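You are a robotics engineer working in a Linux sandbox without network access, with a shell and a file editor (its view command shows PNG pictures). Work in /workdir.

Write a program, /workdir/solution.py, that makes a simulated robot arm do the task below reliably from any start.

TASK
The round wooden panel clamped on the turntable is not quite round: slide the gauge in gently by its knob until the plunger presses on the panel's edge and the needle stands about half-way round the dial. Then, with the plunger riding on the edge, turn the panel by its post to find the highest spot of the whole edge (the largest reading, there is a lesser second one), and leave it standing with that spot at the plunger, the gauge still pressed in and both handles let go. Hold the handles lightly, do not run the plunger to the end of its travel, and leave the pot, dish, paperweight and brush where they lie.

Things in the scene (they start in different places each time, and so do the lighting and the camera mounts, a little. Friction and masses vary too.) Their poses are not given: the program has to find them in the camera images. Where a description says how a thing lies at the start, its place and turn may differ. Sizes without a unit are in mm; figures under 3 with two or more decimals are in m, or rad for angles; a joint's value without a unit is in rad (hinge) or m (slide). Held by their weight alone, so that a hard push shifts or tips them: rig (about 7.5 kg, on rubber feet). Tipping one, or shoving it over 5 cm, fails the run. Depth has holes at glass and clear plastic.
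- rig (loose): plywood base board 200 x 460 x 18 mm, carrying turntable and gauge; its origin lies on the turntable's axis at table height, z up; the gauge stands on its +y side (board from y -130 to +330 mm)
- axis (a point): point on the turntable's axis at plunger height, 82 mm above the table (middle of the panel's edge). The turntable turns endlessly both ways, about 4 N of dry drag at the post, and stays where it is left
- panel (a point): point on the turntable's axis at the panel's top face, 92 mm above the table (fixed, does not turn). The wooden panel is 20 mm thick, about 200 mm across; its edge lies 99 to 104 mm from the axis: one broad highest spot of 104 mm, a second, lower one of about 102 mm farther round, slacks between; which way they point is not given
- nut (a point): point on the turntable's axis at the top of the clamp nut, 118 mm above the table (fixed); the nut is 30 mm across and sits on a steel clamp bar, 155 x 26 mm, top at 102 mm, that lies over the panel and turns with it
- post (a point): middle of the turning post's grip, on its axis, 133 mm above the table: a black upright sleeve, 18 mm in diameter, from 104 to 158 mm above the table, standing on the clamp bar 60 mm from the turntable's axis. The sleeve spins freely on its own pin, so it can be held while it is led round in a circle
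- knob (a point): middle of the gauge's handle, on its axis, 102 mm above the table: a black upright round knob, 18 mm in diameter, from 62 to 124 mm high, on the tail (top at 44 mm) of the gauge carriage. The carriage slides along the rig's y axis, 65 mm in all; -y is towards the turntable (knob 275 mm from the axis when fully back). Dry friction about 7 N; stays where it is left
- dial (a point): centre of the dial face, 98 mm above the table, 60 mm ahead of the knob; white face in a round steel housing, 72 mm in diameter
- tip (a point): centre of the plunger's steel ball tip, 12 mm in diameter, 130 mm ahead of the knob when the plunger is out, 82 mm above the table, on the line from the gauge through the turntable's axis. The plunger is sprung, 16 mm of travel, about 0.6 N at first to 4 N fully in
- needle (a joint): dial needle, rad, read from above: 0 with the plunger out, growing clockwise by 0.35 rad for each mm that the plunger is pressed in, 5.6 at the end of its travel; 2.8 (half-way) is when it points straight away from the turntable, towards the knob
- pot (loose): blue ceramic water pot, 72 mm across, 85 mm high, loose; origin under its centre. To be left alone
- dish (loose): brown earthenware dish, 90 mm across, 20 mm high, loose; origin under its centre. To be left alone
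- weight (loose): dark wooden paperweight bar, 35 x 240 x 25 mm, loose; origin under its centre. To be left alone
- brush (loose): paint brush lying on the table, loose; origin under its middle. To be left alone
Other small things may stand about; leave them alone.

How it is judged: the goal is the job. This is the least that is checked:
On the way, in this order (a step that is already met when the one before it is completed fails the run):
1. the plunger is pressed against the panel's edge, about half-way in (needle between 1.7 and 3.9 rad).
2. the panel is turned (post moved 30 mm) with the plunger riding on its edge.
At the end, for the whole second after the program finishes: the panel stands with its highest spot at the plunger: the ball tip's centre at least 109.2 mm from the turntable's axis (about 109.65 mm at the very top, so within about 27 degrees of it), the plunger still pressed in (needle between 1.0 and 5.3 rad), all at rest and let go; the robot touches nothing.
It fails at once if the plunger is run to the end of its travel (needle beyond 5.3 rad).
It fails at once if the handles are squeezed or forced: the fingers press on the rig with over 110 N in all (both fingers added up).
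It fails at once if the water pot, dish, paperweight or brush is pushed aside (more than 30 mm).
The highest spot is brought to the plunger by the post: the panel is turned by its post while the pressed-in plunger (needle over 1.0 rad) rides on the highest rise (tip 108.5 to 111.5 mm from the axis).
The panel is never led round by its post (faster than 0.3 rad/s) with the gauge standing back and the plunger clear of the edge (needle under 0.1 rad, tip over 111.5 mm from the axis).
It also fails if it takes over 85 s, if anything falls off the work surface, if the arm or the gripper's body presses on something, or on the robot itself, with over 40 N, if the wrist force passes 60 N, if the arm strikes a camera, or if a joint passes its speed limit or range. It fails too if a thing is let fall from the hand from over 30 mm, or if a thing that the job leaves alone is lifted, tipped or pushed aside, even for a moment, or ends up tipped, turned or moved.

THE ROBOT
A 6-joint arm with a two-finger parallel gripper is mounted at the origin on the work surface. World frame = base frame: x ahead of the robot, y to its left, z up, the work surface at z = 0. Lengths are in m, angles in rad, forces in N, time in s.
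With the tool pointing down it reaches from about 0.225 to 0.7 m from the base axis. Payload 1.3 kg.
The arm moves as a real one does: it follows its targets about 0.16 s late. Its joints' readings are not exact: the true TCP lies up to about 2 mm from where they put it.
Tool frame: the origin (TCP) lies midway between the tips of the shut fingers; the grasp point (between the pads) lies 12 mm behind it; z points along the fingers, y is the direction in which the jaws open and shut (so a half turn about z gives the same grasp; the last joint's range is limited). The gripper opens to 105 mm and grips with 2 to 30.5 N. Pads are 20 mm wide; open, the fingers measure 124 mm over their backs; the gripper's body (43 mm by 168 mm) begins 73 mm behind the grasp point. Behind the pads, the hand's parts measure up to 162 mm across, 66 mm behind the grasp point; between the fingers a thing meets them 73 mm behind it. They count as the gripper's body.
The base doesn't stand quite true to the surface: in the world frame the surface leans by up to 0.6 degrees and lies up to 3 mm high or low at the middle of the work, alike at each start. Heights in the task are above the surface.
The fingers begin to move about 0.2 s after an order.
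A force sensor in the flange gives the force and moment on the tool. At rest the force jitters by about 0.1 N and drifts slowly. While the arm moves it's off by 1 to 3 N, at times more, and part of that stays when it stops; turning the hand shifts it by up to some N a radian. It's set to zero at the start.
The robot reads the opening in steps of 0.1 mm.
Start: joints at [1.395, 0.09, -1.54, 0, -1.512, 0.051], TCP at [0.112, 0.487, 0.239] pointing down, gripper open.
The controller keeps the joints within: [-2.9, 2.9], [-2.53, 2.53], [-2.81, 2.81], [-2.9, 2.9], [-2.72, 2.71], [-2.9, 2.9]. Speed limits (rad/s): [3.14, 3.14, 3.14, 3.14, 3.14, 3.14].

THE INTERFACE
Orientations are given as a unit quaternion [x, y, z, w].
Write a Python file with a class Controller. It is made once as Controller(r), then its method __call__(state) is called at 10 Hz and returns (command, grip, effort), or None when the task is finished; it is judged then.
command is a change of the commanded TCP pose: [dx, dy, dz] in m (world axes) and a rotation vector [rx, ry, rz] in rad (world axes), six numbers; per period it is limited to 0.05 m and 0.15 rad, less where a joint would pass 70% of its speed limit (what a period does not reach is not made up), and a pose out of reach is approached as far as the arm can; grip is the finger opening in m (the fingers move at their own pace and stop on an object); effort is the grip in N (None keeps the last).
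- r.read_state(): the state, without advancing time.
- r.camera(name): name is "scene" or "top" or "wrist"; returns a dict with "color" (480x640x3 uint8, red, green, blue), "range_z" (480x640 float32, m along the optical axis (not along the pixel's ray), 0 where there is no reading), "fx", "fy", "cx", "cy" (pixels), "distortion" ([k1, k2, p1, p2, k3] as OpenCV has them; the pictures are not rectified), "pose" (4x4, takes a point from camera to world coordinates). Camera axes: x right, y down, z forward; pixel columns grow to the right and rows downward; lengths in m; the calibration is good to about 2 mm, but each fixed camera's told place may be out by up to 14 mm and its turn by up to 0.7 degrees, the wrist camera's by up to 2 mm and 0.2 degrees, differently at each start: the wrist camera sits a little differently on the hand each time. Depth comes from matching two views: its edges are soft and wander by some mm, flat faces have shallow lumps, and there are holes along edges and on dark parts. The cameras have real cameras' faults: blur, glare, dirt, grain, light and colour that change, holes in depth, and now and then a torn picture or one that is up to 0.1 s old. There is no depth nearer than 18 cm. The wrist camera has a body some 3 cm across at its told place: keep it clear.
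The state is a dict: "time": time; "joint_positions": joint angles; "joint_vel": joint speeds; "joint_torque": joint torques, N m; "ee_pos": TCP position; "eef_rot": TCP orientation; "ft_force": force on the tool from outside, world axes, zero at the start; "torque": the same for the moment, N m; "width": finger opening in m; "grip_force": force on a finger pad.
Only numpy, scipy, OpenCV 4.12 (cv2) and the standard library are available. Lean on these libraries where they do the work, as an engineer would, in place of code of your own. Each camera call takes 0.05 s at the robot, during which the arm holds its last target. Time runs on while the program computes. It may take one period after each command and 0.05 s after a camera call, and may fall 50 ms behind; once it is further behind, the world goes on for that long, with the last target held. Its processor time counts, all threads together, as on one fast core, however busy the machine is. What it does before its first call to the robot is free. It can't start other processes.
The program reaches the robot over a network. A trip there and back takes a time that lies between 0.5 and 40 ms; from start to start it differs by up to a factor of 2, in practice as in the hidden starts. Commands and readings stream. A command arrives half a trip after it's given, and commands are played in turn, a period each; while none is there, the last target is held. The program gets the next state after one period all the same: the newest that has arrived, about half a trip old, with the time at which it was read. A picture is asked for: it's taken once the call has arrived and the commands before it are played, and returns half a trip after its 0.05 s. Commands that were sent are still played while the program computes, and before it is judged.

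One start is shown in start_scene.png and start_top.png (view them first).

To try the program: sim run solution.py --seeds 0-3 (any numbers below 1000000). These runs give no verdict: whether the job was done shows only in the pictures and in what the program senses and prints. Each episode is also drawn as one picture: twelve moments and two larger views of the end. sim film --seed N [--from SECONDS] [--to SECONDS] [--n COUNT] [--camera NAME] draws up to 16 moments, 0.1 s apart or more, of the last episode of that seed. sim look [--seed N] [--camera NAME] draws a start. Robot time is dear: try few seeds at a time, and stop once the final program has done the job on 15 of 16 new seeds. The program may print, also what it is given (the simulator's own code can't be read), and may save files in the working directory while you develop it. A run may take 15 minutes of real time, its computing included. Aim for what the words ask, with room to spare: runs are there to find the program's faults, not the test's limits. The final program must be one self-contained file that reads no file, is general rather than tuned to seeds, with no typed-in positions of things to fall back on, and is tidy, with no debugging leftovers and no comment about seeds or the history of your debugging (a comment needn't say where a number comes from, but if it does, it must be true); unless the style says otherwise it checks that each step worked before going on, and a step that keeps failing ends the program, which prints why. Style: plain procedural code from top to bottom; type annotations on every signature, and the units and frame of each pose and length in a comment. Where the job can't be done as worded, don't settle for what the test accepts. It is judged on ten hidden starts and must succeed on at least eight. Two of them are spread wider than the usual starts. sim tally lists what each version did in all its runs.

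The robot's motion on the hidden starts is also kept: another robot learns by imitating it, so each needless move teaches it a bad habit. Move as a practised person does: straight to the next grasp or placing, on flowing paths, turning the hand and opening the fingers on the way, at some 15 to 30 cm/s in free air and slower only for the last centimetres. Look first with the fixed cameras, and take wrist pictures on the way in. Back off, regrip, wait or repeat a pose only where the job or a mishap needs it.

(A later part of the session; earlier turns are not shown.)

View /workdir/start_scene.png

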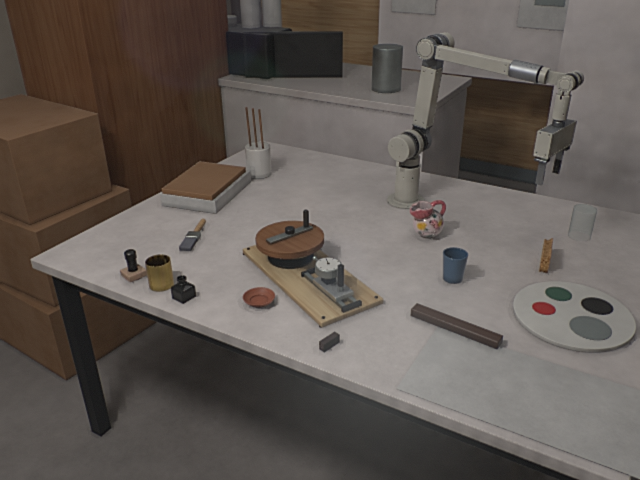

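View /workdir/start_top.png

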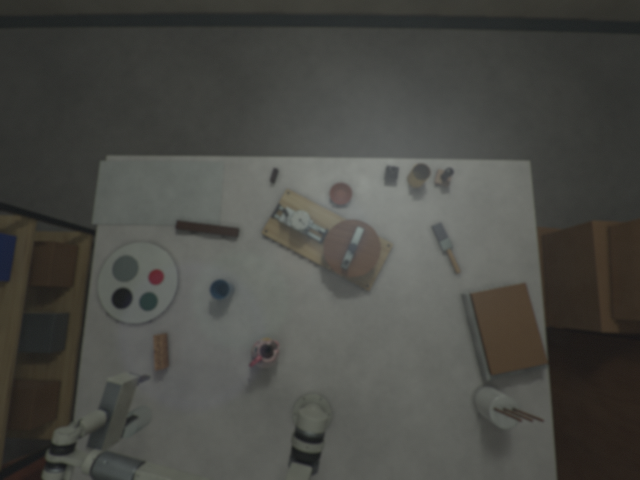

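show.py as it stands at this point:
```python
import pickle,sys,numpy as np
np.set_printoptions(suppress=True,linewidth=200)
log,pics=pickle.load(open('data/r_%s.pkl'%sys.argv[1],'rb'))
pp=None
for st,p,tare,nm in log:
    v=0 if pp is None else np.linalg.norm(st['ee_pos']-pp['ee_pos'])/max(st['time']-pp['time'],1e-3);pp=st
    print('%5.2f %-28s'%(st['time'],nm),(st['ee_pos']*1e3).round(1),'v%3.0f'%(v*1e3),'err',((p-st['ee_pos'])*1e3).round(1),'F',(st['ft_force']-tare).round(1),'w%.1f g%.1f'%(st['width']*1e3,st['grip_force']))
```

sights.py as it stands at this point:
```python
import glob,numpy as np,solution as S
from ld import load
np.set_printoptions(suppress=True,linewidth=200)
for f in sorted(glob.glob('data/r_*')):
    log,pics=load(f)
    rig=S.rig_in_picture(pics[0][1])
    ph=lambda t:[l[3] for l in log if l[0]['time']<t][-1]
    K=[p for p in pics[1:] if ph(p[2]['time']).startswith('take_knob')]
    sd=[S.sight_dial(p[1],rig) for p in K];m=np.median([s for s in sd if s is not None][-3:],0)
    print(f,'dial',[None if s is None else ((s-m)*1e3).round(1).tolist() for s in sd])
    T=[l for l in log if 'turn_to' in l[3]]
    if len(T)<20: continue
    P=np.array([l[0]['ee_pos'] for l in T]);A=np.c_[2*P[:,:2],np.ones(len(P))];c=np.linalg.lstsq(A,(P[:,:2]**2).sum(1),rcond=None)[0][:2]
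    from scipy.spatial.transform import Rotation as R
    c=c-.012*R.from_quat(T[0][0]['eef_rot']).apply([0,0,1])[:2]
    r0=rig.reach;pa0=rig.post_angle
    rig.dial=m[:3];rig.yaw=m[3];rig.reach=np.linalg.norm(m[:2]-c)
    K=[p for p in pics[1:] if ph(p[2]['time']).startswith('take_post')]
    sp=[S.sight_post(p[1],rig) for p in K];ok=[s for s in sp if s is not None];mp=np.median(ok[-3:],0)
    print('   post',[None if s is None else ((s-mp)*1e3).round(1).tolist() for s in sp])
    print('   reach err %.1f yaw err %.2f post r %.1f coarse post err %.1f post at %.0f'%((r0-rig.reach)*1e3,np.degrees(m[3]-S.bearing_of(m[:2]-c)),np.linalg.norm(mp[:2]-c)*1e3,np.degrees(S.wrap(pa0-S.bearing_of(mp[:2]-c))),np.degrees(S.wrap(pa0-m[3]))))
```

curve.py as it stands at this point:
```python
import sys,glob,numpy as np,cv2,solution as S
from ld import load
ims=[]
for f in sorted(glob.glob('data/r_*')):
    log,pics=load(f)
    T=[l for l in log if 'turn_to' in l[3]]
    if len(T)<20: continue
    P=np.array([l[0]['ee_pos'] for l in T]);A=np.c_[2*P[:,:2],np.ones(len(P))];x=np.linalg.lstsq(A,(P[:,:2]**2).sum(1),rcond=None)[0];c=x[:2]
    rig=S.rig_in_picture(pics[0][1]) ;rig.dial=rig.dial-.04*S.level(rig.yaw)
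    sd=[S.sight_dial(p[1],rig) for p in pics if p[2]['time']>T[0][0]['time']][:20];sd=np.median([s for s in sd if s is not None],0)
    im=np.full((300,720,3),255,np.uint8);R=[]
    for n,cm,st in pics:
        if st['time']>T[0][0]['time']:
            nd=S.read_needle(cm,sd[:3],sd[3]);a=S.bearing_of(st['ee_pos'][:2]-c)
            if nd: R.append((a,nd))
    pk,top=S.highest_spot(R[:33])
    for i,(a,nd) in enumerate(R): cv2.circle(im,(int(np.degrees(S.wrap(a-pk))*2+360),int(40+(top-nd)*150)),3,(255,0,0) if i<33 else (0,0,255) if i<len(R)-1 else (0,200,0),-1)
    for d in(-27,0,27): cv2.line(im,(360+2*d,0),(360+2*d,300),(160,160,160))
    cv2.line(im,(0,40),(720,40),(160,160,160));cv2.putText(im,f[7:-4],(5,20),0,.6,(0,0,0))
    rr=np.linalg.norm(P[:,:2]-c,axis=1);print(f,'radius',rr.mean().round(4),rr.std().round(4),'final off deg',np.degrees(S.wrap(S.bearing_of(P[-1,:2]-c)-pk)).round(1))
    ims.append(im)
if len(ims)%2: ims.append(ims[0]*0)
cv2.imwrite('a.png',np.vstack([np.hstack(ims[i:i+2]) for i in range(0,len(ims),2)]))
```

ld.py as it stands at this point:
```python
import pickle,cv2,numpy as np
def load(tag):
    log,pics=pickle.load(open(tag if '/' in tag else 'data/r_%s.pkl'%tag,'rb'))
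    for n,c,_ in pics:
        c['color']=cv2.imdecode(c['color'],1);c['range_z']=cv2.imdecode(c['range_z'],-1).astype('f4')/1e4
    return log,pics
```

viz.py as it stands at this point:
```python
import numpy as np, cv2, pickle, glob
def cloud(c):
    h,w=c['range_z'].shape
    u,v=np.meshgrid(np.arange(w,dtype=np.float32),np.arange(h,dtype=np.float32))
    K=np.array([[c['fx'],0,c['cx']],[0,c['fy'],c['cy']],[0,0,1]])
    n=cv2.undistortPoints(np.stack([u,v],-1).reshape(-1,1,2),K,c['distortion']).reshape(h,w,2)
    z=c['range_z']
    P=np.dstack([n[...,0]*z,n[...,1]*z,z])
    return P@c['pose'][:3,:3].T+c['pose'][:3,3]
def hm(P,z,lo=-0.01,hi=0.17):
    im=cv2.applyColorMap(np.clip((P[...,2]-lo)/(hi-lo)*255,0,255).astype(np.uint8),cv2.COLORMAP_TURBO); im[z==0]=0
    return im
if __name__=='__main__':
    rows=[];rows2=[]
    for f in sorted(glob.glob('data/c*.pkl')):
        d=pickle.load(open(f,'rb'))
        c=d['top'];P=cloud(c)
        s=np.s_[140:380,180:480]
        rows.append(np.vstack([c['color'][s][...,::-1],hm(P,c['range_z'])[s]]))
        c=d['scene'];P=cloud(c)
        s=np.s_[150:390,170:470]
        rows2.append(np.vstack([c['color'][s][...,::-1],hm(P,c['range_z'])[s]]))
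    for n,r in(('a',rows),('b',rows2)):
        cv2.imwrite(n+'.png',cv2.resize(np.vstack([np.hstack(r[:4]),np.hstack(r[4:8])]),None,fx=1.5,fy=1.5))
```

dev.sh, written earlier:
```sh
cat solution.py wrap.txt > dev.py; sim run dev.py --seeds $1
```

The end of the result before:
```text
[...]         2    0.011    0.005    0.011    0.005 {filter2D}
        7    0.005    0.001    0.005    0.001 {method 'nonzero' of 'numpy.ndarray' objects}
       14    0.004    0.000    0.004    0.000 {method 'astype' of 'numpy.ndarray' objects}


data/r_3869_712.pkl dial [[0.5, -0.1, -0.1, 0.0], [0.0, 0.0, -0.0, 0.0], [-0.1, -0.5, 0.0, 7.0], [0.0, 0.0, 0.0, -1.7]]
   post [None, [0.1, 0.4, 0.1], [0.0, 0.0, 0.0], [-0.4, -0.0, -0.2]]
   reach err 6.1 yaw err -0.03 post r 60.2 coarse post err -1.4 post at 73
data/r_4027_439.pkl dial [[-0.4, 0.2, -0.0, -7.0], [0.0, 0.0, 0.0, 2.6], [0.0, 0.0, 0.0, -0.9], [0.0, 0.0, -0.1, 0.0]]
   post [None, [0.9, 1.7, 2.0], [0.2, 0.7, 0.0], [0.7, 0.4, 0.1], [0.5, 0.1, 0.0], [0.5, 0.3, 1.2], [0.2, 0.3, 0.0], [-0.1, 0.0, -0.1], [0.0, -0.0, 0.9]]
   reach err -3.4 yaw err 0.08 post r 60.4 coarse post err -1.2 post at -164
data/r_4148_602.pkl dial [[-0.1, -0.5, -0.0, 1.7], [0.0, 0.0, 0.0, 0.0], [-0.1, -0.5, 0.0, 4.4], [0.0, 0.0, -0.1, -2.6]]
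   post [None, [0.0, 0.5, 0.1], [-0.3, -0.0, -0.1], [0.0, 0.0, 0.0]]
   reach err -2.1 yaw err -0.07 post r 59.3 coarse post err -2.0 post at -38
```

```bash
cd /workdir; for t in 3869_712 4027_439; do python3 show.py $t | head -4; done; rm data/r_*; sh dev.sh 2,5-9 ; python3 sights.py; python3 curve.py
```

View /workdir/a.png

```text
 0.00 take_knob/reach_handle       [112.3 486.5 237.2] v  0 err [ 1.7 -0.8 -0.1] F [0. 0. 0.] w105.0 g0.0
 0.23 take_knob/reach_handle       [112.3 486.5 237.2] v  0 err [ 6.8 -3.2 -0.4] F [0. 0. 0.] w105.0 g0.0
 0.33 take_knob/reach_handle       [112.7 486.4 237.4] v  5 err [14.7 -7.1 -1.1] F [0. 0. 0.] w105.0 g0.0
 0.43 take_knob/reach_handle       [116.4 485.5 238.3] v 39 err [ 22.5 -11.7  -2.7] F [0. 0. 0.] w92.6 g0.0
 0.00 take_knob/reach_handle       [112.3 486.5 237.2] v  0 err [ 1.4 -0.9 -0.1] F [0. 0. 0.] w105.0 g0.0
 0.25 take_knob/reach_handle       [112.3 486.5 237.2] v  0 err [ 5.6 -3.7 -0.3] F [0. 0. 0.] w105.0 g0.0
 0.35 take_knob/reach_handle       [112.6 486.5 237.5] v  4 err [12.2 -8.1 -1. ] F [0. 0. 0.] w105.0 g0.0
 0.45 take_knob/reach_handle       [115.6 485.2 238.3] v 34 err [ 18.8 -13.1  -2.4] F [0. 0. 0.] w92.6 g0.0
seed 2: ran (20.63 s, 0.44 s of it while the program computed)
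  peaks (forces smoothed over 0.04 s; joint_speed as a share of its limit): {'wrist_N': 14.57, 'joint_speed': 0.64}
  printed:
    gauge pressed in, needle at 2.70 rad
    33 readings round the edge, from 2.01 to a top of 3.52 rad
    highest spot at the plunger, needle at 3.51 rad
    log 4027_439
seed 5: ran (18.82 s, 0.53 s of it while the program computed)
  peaks (forces smoothed over 0.04 s; joint_speed as a share of its limit): {'wrist_N': 15.44, 'joint_speed': 0.59}
  printed:
    gauge pressed in, needle at 2.87 rad
    33 readings round the edge, from 2.27 to a top of 3.84 rad
    highest spot at the plunger, needle at 3.84 rad
    log 3983_476
seed 6: ran (19.18 s, 0.51 s of it while the program computed)
  peaks (forces smoothed over 0.04 s; joint_speed as a share of its limit): {'wrist_N': 11.49, 'joint_speed': 0.56}
  printed:
    gauge pressed in, needle at 2.90 rad
    33 readings round the edge, from 2.06 to a top of 3.56 rad
    highest spot at the plunger, needle at 3.55 rad
    log 4220_717
seed 7: ran (20.22 s, 0.56 s of it while the program computed)
  peaks (forces smoothed over 0.04 s; joint_speed as a share of its limit): {'wrist_N': 11.39, 'joint_speed': 0.61}
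  printed:
    gauge pressed in, needle at 2.86 rad
    33 readings round the edge, from 2.61 to a top of 4.17 rad
    highest spot at the plunger, needle at 4.17 rad
    log 3790_704
seed 8: ran (18.57 s, 0.57 s of it while the program computed)
  peaks (forces smoothed over 0.04 s; joint_speed as a share of its limit): {'wrist_N': 16.81, 'joint_speed': 0.59}
  printed:
    gauge pressed in, needle at 2.79 rad
    33 readings round the edge, from 2.39 to a top of 3.88 rad
    highest spot at the plunger, needle at 3.88 rad
    log 4202_549
seed 9: ran (35.35 s, 0.85 s of it while the program computed)
  peaks (forces smoothed over 0.04 s; joint_speed as a share of its limit): {'wrist_N': 11.79, 'joint_speed': 0.42}
  printed:
    gauge pressed in, needle at 2.76 rad
    trying again: the needle could not be read along part of the edge
    trying again: the needle could not be read along part of the edge
    stopped: the needle could not be read along part of the edge
    log 4038_558
seed 2 drawn, picture: /workdir/pics/film_23_2.png
seed 5 drawn, picture: /workdir/pics/film_23_5.png
seed 6 drawn, picture: /workdir/pics/film_23_6.png
seed 7 drawn, picture: /workdir/pics/film_23_7.png
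seed 8 drawn, picture: /workdir/pics/film_23_8.png
seed 9 drawn, picture: /workdir/pics/film_23_9.png
6 run
data/r_3790_704.pkl dial [[0.0, 0.1, -0.0, -2.6], [0.0, 0.1, 0.1, 0.0], [-0.5, 0.0, -0.0, -1.7], [0.1, -0.4, 0.0, 6.1]]
   post [None, [0.0, 0.6, 0.0], [-0.0, -0.6, -0.0], None]
   reach err 2.0 yaw err -0.06 post r 60.2 coarse post err -3.3 post at 170
data/r_3983_476.pkl dial [[0.0, 0.0, -0.1, -3.5], [0.0, 0.0, -0.1, 0.0], [0.0, 0.0, 0.0, 2.6], [0.0, 0.0, 0.0, 0.0]]
   post [None, [-0.1, 0.0, -0.1], [0.0, 0.0, 0.0], [0.2, -0.1, 0.3]]
   reach err -0.8 yaw err -0.11 post r 59.6 coarse post err 0.9 post at -63
data/r_4027_439.pkl dial [[0.0, 0.0, -0.0, -4.4], [0.0, 0.0, 0.0, 2.6], [0.0, 0.0, 0.0, -0.9], [0.0, 0.0, -0.0, 0.0]]
   post [None, [0.2, 1.2, 0.1], [-0.5, 0.0, 0.0], [0.0, -0.1, -0.0]]
   reach err -2.7 yaw err -0.01 post r 60.5 coarse post err -1.0 post at -164
data/r_4038_558.pkl dial [[0.0, 0.0, -0.1, -1.7], [0.0, 0.0, -0.1, -0.9], [0.0, 0.0, 0.0, 0.0], [0.3, -0.4, 0.0, 6.1]]
   post [[-6.3, 6.8, 5.5], None, [-8.8, 7.1, -0.1], [-8.4, 6.9, -0.1], [-4.1, 3.2, -0.1], [-3.7, 3.3, -0.1], [-4.4, 3.4, -0.0], [-4.1, 3.4, -0.0], [-4.5, 3.5, 0.1], [0.2, -0.1, -0.0], [-0.3, -0.2, -0.2], [0.0, 0.0, -0.0], [0.1, -0.0, 0.0], [-1.0, 0.8, 0.3]]
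   reach err -4.8 yaw err -0.07 post r 60.5 coarse post err 11.9 post at -66
data/r_4202_549.pkl dial [[0.0, 0.0, 0.0, -5.2], [0.0, 0.0, 0.1, 0.0], [0.0, 0.0, -0.0, 5.2], [-0.1, 0.5, 0.0, -4.4]]
   post [None, None, [-0.2, 0.5, -0.9], [0.2, -0.5, 0.9]]
   reach err 2.4 yaw err -0.20 post r 60.7 coarse post err -1.2 post at 141
data/r_4220_717.pkl dial [[0.0, -0.5, -0.0, -0.9], [0.0, -0.5, 0.0, 4.4], [0.0, 0.0, -0.0, 0.0], [0.0, 0.0, 0.1, 0.0]]
   post [None, [0.2, 0.4, 0.1], [-0.2, -0.4, -0.1], None]
   reach err -4.7 yaw err -0.35 post r 59.8 coarse post err 5.8 post at -95
33 readings round the edge, from 2.62 to a top of 4.17 rad
data/r_3790_704.pkl radius 0.06 0.0002 final off deg 6.5
33 readings round the edge, from 2.27 to a top of 3.84 rad
data/r_3983_476.pkl radius 0.0599 0.0002 final off deg 5.6
33 readings round the edge, from 2.01 to a top of 3.53 rad
data/r_4027_439.pkl radius 0.06 0.0002 final off deg -10.4
Traceback (most recent call last):
  File "/workdir/show.py", line 7, in <module>
    print('%5.2f %-28s'%(st['time'],nm),(st['ee_pos']*1e3).round(1),'v%3.0f'%(v*1e3),'err',((p-st['ee_pos'])*1e3).round(1),'F',(st['ft_force']-tare).round(1),'w%.1f g%.1f'%(st['width']*1e3,st['grip_force']))
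    ~~~~~^^^^^^^^^^^^^^^^^^^^^^^^^^^^^^^^^^^^^^^^^^^^^^^^^^^^^^^^^^^^^^^^^^^^^^^^^^^^^^^^^^^^^^^^^^^^^^^^^^^^^^^^^^^^^^^^^^^^^^^^^^^^^^^^^^^^^^^^^^^^^^^^^^^^^^^^^^^^^^^^^^^^^^^^^^^^^^^^^^^^^^^^^^^^^^^^^^^^^^
BrokenPipeError: [Errno 32] Broken pipe
Traceback (most recent call last):
  File "/workdir/curve.py", line 16, in <module>
    pk,top=S.highest_spot(R[:33])
           ~~~~~~~~~~~~~~^^^^^^^^
  File "/workdir/solution.py", line 524, in highest_spot
    raise StepFailed("the needle could not be read along part of the edge")
solution.StepFailed: the needle could not be read along part of the edge
```

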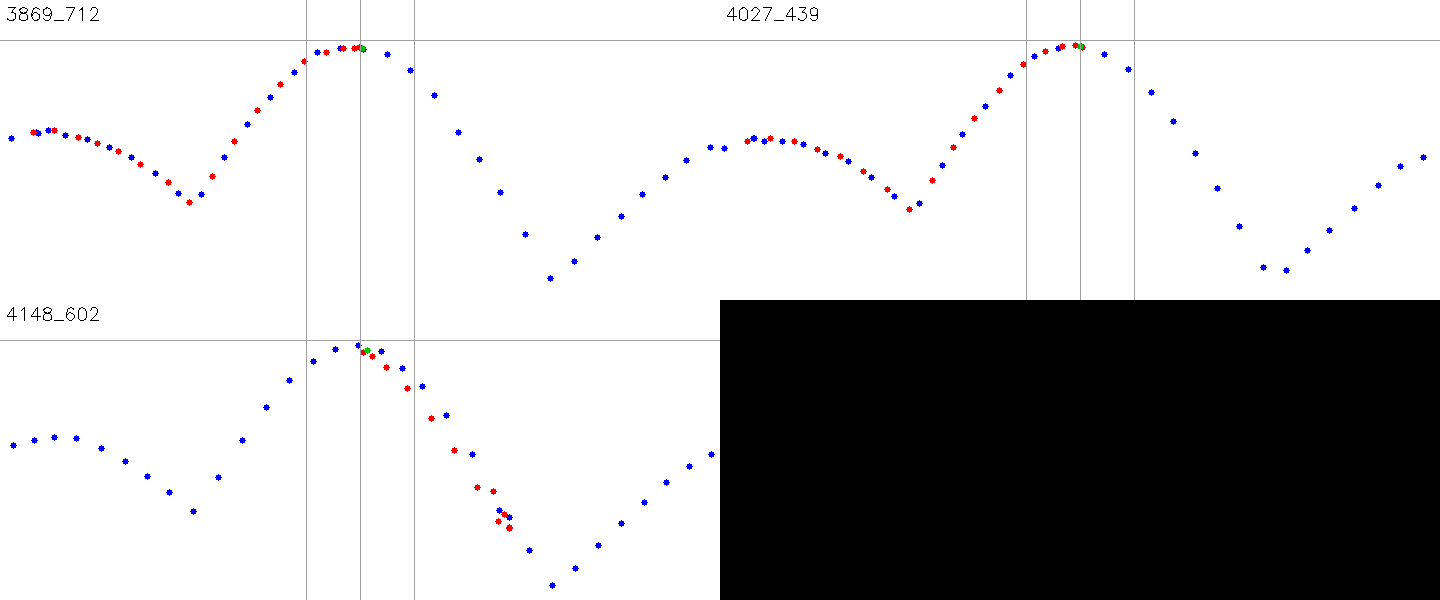

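```bash
cd /workdir; cat > v4.py <<'E'
import sys,numpy as np,cv2,solution as S
from ld import load
log,pics=load(sys.argv[1])
ph=lambda t:[l[3] for l in log if l[0]['time']<t][-1]
T=[p for p in pics[1:] if 'turn_to' in ph(p[2]['time'])][:32]
rig=S.rig_in_picture(pics[0][1]);print(rig,S.axis_of(rig));rig.dial=rig.dial-.04*S.level(rig.yaw)
sd=[S.sight_dial(p[1],rig) for p in T];sd=np.median([s for s in sd if s is not None],0)
from scipy.spatial.transform import Rotation as R
print(np.degrees(sd[3]-S.bearing_of(R.from_quat(T[0][2]['eef_rot']).apply([0,0,1]))))
print([None if (n:=S.read_needle(p[1],sd[:3],sd[3])) is None else round(n,2) for p in T])
ims=[cv2.resize(p[1]['color'][...,::-1],(400,300)) for p in T[::2]]
cv2.imwrite('a.png',np.vstack([np.hstack(ims[i:i+4]) for i in range(0,16,4)]))
ims=[(S.face_marks(p[1],sd[:3],sd[3],96)*400).clip(0,255).astype('u1') for p in T]
cv2.imwrite('b.png',np.vstack([np.hstack(ims[i:i+8]) for i in range(0,32,8)]))
E
python3 v4.py 4038_558
```

View /workdir/a.png

View /workdir/b.png

```text
Rig(dial=array([0.56149475, 0.03664085, 0.099     ]), yaw=2.1373592532011916, reach=0.19750008769190158, post_angle=0.9834501125301198) [ 0.6675 -0.13    0.099 ]
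42.2338757676485
[2.87, 2.88, 2.88, 2.82, 2.73, 2.61, 2.47, 2.63, 2.86, 3.09, 3.28, 3.42, 3.52, 3.56, 3.55, 3.5, 3.36, 3.18, 2.99, 2.77, 2.5, 2.23, 1.97, 2.07, 2.22, 2.35, 2.52, None, None, None, None, None]
```

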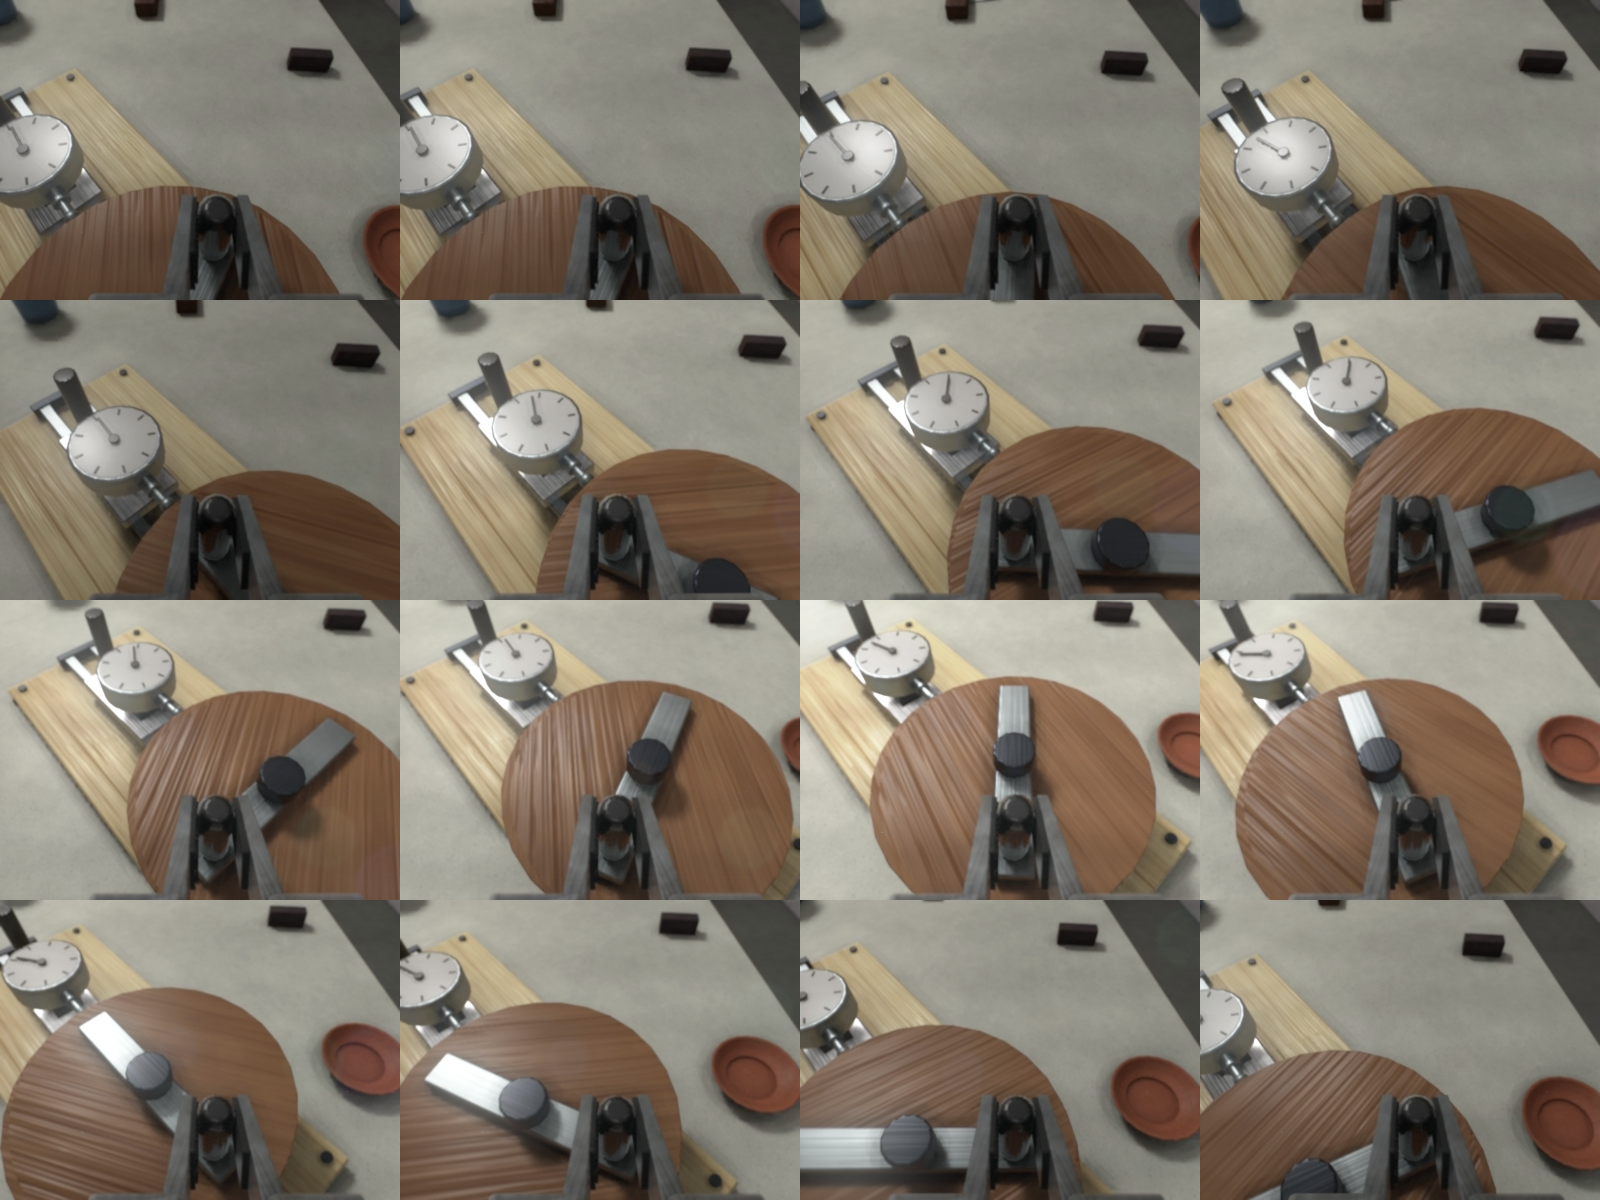

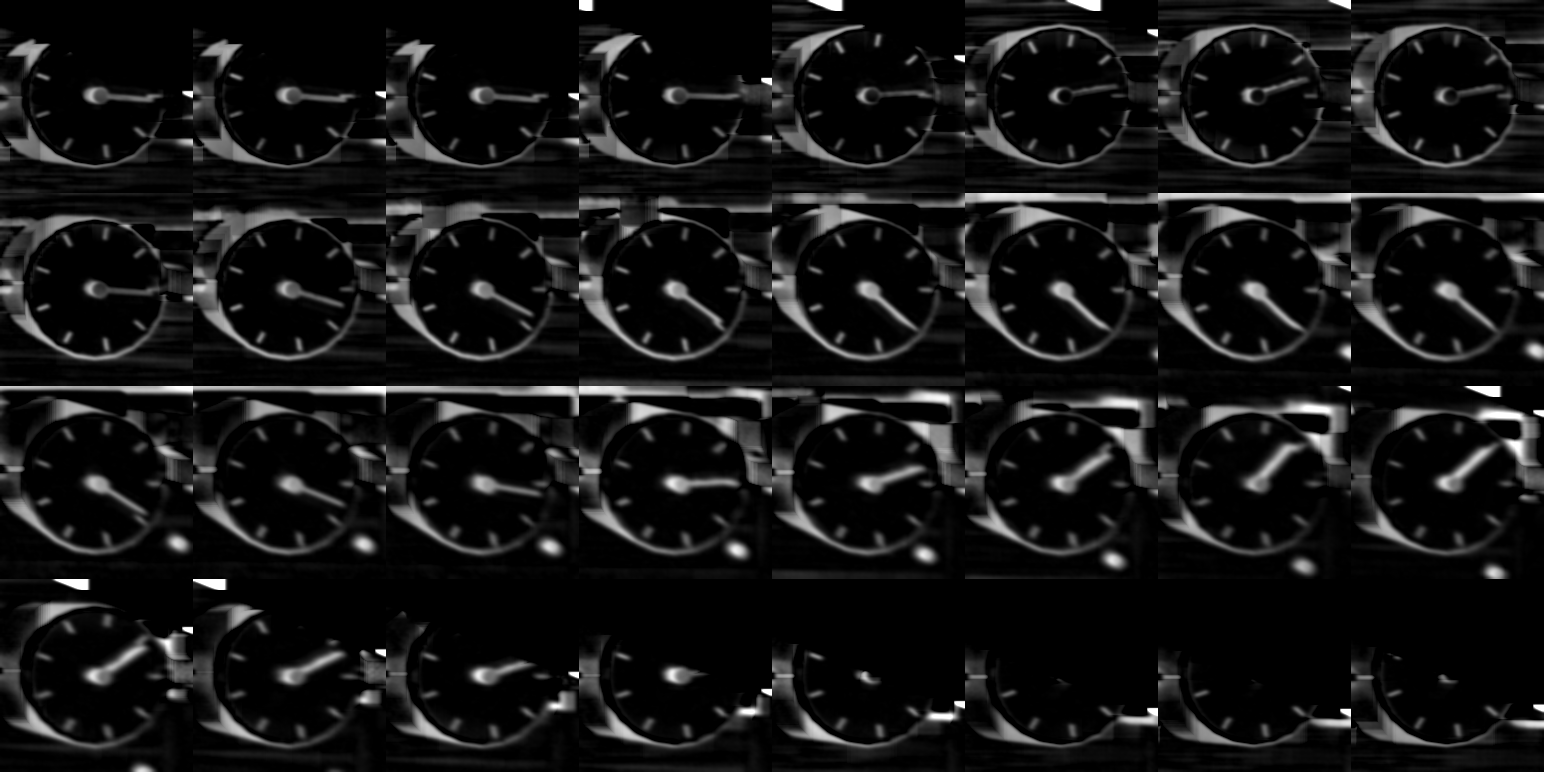

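```bash
cd /workdir; mkdir -p starts; cp solution.py survey.py; cat >> survey.py <<'E'

import pickle
class Controller:
    def __init__(s,r): s.r=r
    def __call__(s,st):
        out=[];d={}
        for n in('top','scene'):
            d[n]=s.r.camera(n);g=rig_in_picture(d[n])
            out.append('None' if g is None else '%.3f %.3f yaw %4.0f reach %.3f post %4.0f'%(*axis_of(g)[:2],np.degrees(g.yaw),g.reach,np.degrees(g.post_angle)))
        tag='%d_%d'%tuple(abs(d['top']['pose'][:2,3])*1e4)
        pickle.dump(d,open('/workdir/starts/%s.pkl'%tag,'wb'))
        print('RIG',' | '.join(out),tag)
E
sim run survey.py --seeds 10-54 | grep -E '^seed [0-9]+:|RIG' | sed 's/: ran.*//' | paste - -
```

```text
seed 10	    RIG 0.527 -0.223 yaw   75 reach 0.204 post   39 | 0.528 -0.208 yaw   74 reach 0.211 post   39 4258_741
seed 11	    RIG 0.492 -0.065 yaw   95 reach 0.212 post -109 | 0.502 -0.078 yaw   96 reach 0.205 post -110 3910_679
seed 12	    RIG 0.578 0.027 yaw   80 reach 0.205 post   37 | 0.582 0.021 yaw   85 reach 0.198 post   38 4038_518
seed 13	    RIG 0.507 -0.043 yaw  104 reach 0.206 post -109 | None 4226_597
seed 14	    RIG 0.662 -0.007 yaw  129 reach 0.203 post  -93 | 0.665 -0.015 yaw  128 reach 0.203 post  -93 4184_529
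seed 15	    RIG 0.631 -0.117 yaw   74 reach 0.206 post   57 | 0.615 -0.115 yaw   74 reach 0.201 post   57 4002_567
seed 16	    RIG 0.520 -0.086 yaw   87 reach 0.200 post   36 | 0.534 -0.061 yaw   89 reach 0.195 post   38 3934_824
seed 17	    RIG 0.503 -0.235 yaw   70 reach 0.208 post   52 | 0.533 -0.251 yaw   72 reach 0.211 post   49 4218_447
seed 18	    RIG 0.457 -0.123 yaw   72 reach 0.205 post  -59 | 0.447 -0.113 yaw   72 reach 0.202 post  -72 4113_776
seed 19	    RIG 0.552 0.049 yaw   78 reach 0.204 post -162 | 0.540 0.037 yaw   79 reach 0.209 post -158 4259_626
seed 20	    RIG 0.472 -0.047 yaw   84 reach 0.214 post   -4 | 0.480 -0.034 yaw   84 reach 0.211 post   -1 4210_431
seed 21	    RIG 0.574 -0.112 yaw   58 reach 0.210 post   -5 | 0.568 -0.125 yaw   58 reach 0.209 post   -9 4200_426
seed 22	    RIG 0.531 -0.091 yaw  105 reach 0.201 post    4 | 0.517 -0.078 yaw  107 reach 0.202 post   -3 3875_750
seed 23	    RIG 0.638 -0.181 yaw   75 reach 0.208 post  -31 | 0.628 -0.162 yaw   76 reach 0.212 post  -36 4100_614
seed 24	    RIG 0.557 -0.069 yaw   77 reach 0.200 post -153 | 0.572 -0.088 yaw   79 reach 0.208 post -150 4066_341
seed 25	    RIG 0.515 -0.299 yaw   66 reach 0.197 post  -78 | 0.499 -0.293 yaw   66 reach 0.193 post  -86 3936_740
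seed 26	    RIG 0.436 -0.115 yaw   91 reach 0.205 post  -86 | 0.458 -0.114 yaw   94 reach 0.200 post  -91 4176_466
seed 27	    RIG 0.529 -0.059 yaw  115 reach 0.215 post   59 | None 4026_394
seed 28	    RIG 0.511 -0.074 yaw   91 reach 0.202 post    8 | 0.509 -0.068 yaw   91 reach 0.194 post    3 4159_613
seed 29	    RIG 0.649 -0.104 yaw   89 reach 0.205 post  -88 | 0.664 -0.108 yaw   91 reach 0.200 post  -95 4280_768
seed 30	    RIG 0.618 -0.040 yaw   93 reach 0.206 post   23 | 0.631 -0.022 yaw   94 reach 0.201 post   25 3968_816
seed 31	    RIG 0.608 -0.274 yaw   91 reach 0.213 post   64 | 0.602 -0.285 yaw   94 reach 0.208 post   68 4038_487
seed 32	    RIG 0.400 -0.193 yaw   54 reach 0.199 post    4 | 0.389 -0.219 yaw   54 reach 0.197 post   -2 4145_569
seed 33	    RIG 0.495 -0.185 yaw   87 reach 0.205 post  146 | 0.482 -0.180 yaw   88 reach 0.199 post  154 4191_634
seed 34	    RIG 0.523 -0.098 yaw   86 reach 0.199 post  -87 | 0.533 -0.096 yaw   86 reach 0.197 post  -92 3920_527
seed 35	    RIG 0.648 -0.027 yaw  106 reach 0.208 post  -84 | 0.650 -0.037 yaw  107 reach 0.203 post  -90 4151_746
seed 36	    RIG 0.475 -0.163 yaw   69 reach 0.204 post -153 | None 4183_496
seed 37	    RIG 0.627 -0.202 yaw   84 reach 0.201 post  113 | 0.627 -0.185 yaw   85 reach 0.197 post  131 4027_506
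seed 38	    RIG 0.563 -0.112 yaw   93 reach 0.203 post  124 | 0.543 -0.134 yaw   93 reach 0.198 post  137 3989_454
seed 39	    RIG 0.592 -0.119 yaw   68 reach 0.213 post  -81 | 0.601 -0.108 yaw   68 reach 0.209 post  -89 4035_523
seed 40	    RIG 0.506 -0.138 yaw   58 reach 0.209 post  -13 | 0.536 -0.109 yaw   60 reach 0.196 post  -25 4009_581
seed 41	    RIG 0.636 0.009 yaw   99 reach 0.203 post -137 | None 3832_683
seed 42	    RIG 0.455 -0.151 yaw   75 reach 0.201 post -126 | None 3999_441
seed 43	    RIG 0.436 -0.233 yaw   88 reach 0.205 post  100 | 0.440 -0.225 yaw   87 reach 0.203 post  108 4216_730
seed 44	    RIG 0.660 -0.215 yaw  114 reach 0.213 post -114 | 0.657 -0.225 yaw  114 reach 0.213 post -121 4197_655
seed 45	    RIG 0.509 -0.170 yaw   84 reach 0.202 post  -84 | None 3999_644
seed 46	    RIG 0.545 -0.146 yaw   80 reach 0.202 post  132 | 0.543 -0.140 yaw   79 reach 0.204 post  139 4059_612
seed 47	    RIG 0.612 0.017 yaw  108 reach 0.210 post -114 | 0.604 -0.007 yaw  106 reach 0.209 post -111 4250_646
seed 48	    RIG 0.612 -0.208 yaw   79 reach 0.206 post  -21 | 0.612 -0.210 yaw   80 reach 0.208 post  -25 4105_687
seed 49	    RIG 0.592 -0.027 yaw  113 reach 0.205 post   72 | 0.586 -0.022 yaw  113 reach 0.204 post   67 4019_844
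seed 50	    RIG 0.523 -0.027 yaw  115 reach 0.216 post -169 | 0.534 -0.009 yaw  115 reach 0.215 post -167 4133_838
seed 51	    RIG 0.476 -0.144 yaw   70 reach 0.205 post  130 | 0.467 -0.170 yaw   71 reach 0.209 post  155 4214_417
seed 52	    RIG 0.624 -0.197 yaw   70 reach 0.213 post  -15 | 0.621 -0.158 yaw   72 reach 0.200 post  -28 4334_564
seed 53	    RIG 0.552 0.022 yaw  131 reach 0.204 post  179 | 0.563 0.047 yaw  131 reach 0.201 post -176 4153_697
seed 54	    RIG None | 0.592 -0.167 yaw   68 reach 0.206 post   37 4293_458
```

```bash
cd /workdir; cat > view2.py <<'E'
import pickle,numpy as np,solution as S
from scipy.spatial.transform import Rotation as R
d=pickle.load(open('data/c0_891.pkl','rb'));c=d['wrist'];st=d['st']
T=np.eye(4);T[:3,:3]=R.from_quat(st['eef_rot']).as_matrix();T[:3,3]=st['ee_pos'];M=np.linalg.inv(T)@c['pose']
def margin(tcp,H,pts):
    T[:3,:3]=H.as_matrix();T[:3,3]=tcp;C=T@M
    p=(pts-C[:3,3])@C[:3,:3]
    u=p[:,0]/p[:,2]*c['fx']+c['cx'];v=p[:,1]/p[:,2]*c['fy']+c['cy']
    return min(u.min(),640-u.max(),v.min(),480-v.max())
for x,y,yaw in((.667,-.13,122),(.66,-.215,114),(.662,-.007,129),(.608,-.274,91),(.68,-.22,128),(.63,-.3,120),(.55,-.1,90)):
  yaw=np.radians(yaw);ax=np.array([x,y,0]);dial=ax+.17*S.level(yaw)+[0,0,.099]
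  pts=np.array([dial+.019*S.level(yaw+a) for a in(-1.4,-.7,0,.7,1.0,3.14)])
  for lim in (.78,.79):
    s=''
    for tilt in(42,46,50,53,58,64):
        blind=0;sm=0
        for a in np.radians(np.arange(0,360,10)):
            for sw in np.arange(28,90,.5):
                H=S.hand_rotation(yaw-np.radians(sw),np.radians(tilt));z=H.apply([0,0,1])
                tcp=ax+.06*S.level(a)+[0,0,.133]+.012*z*[1,1,0]
                if np.linalg.norm(tcp-.2844*z-S.SHOULDER)<lim:break
            sm=max(sm,sw);blind+=10*(margin(tcp,H,pts)<0)
        s+=' t%d:%3d(sw%2d)'%(tilt,blind,sm)
    print(x,y,round(np.degrees(yaw)),lim,s)
E
python3 view2.py
cat > t2.py <<'E'
import pickle,glob,numpy as np,cv2,solution as S
from viz import cloud,hm
o=S.find_disc;rec=[]
def fd(*a):
    r=o(*a);rec.append(r[1]);return r
S.find_disc=fd;F=[];ims=[]
for f in sorted(glob.glob('starts/*')):
    d=pickle.load(open(f,'rb'));row=[]
    for n in('top','scene'):
        rec.clear();g=S.rig_in_picture(d[n]);row+=rec
        if g is None:
            print(f,n,rec);c=d[n];s=np.s_[120:380,150:500];ims.append(np.vstack([c['color'][s][...,::-1],hm(cloud(c),c['range_z'])[s]]))
    F.append(row)
print(np.sort(F,0)[:8].round(2))
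ims+=[ims[0]*0]*(8-len(ims));cv2.imwrite('a.png',np.vstack([np.hstack(ims[:4]),np.hstack(ims[4:8])]))
E
python3 t2.py
```

View /workdir/a.png

```text
0.667 -0.13 122 0.78  t42:150(sw41) t46: 70(sw41) t50: 70(sw42) t53: 60(sw42) t58: 60(sw43) t64: 60(sw44)
0.667 -0.13 122 0.79  t42:130(sw37) t46: 50(sw38) t50: 40(sw39) t53: 40(sw40) t58: 40(sw40) t64: 40(sw41)
0.66 -0.215 114 0.78  t42:170(sw44) t46: 90(sw45) t50: 80(sw45) t53: 80(sw45) t58: 80(sw46) t64: 80(sw46)
0.66 -0.215 114 0.79  t42:150(sw41) t46: 70(sw42) t50: 70(sw42) t53: 70(sw42) t58: 70(sw43) t64: 60(sw44)
0.662 -0.007 129 0.78  t42:100(sw32) t46: 20(sw33) t50:  0(sw34) t53:  0(sw34) t58:  0(sw35) t64:  0(sw36)
0.662 -0.007 129 0.79  t42:110(sw28) t46: 20(sw29) t50:  0(sw31) t53:  0(sw31) t58:  0(sw32) t64:  0(sw34)
0.608 -0.274 91 0.78  t42:100(sw28) t46: 20(sw28) t50:  0(sw28) t53:  0(sw28) t58:  0(sw28) t64:  0(sw28)
0.608 -0.274 91 0.79  t42:100(sw28) t46: 20(sw28) t50:  0(sw28) t53:  0(sw28) t58:  0(sw28) t64:  0(sw28)
0.68 -0.22 128 0.78  t42:160(sw65) t46:160(sw64) t50:160(sw64) t53:160(sw64) t58:160(sw64) t64:160(sw65)
0.68 -0.22 128 0.79  t42:150(sw61) t46:150(sw61) t50:150(sw62) t53:150(sw62) t58:150(sw62) t64:150(sw62)
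0.63 -0.3 120 0.78  t42:150(sw59) t46:150(sw59) t50:140(sw59) t53:140(sw60) t58:140(sw60) t64:140(sw60)
0.63 -0.3 120 0.79  t42:150(sw56) t46:130(sw56) t50:140(sw57) t53:140(sw57) t58:140(sw57) t64:140(sw58)
0.55 -0.1 90 0.78  t42:100(sw28) t46: 20(sw28) t50:  0(sw28) t53:  0(sw28) t58:  0(sw28) t64:  0(sw28)
0.55 -0.1 90 0.79  t42:100(sw28) t46: 20(sw28) t50:  0(sw28) t53:  0(sw28) t58:  0(sw28) t64:  0(sw28)
starts/3832_683.pkl scene [0.9362156987190247, 0.8565003275871277]
starts/3999_441.pkl scene [0.8687759041786194, 0.9075819253921509]
starts/3999_644.pkl scene [0.9190415740013123, 0.8956682682037354]
starts/4026_394.pkl scene [0.8616930842399597, 0.4758513569831848]
starts/4183_496.pkl scene [0.9209076166152954, 0.8654958605766296]
starts/4226_597.pkl scene [0.904189944267273, 0.9306597113609314]
starts/4293_458.pkl top [0.9172521233558655, 0.5976654887199402]
[[0.92 0.6  0.71 0.48]
 [0.92 0.76 0.77 0.73]
 [0.93 0.83 0.81 0.76]
 [0.93 0.83 0.82 0.77]
 [0.93 0.85 0.82 0.78]
 [0.93 0.86 0.82 0.79]
 [0.93 0.86 0.83 0.79]
 [0.93 0.86 0.84 0.8 ]]
```

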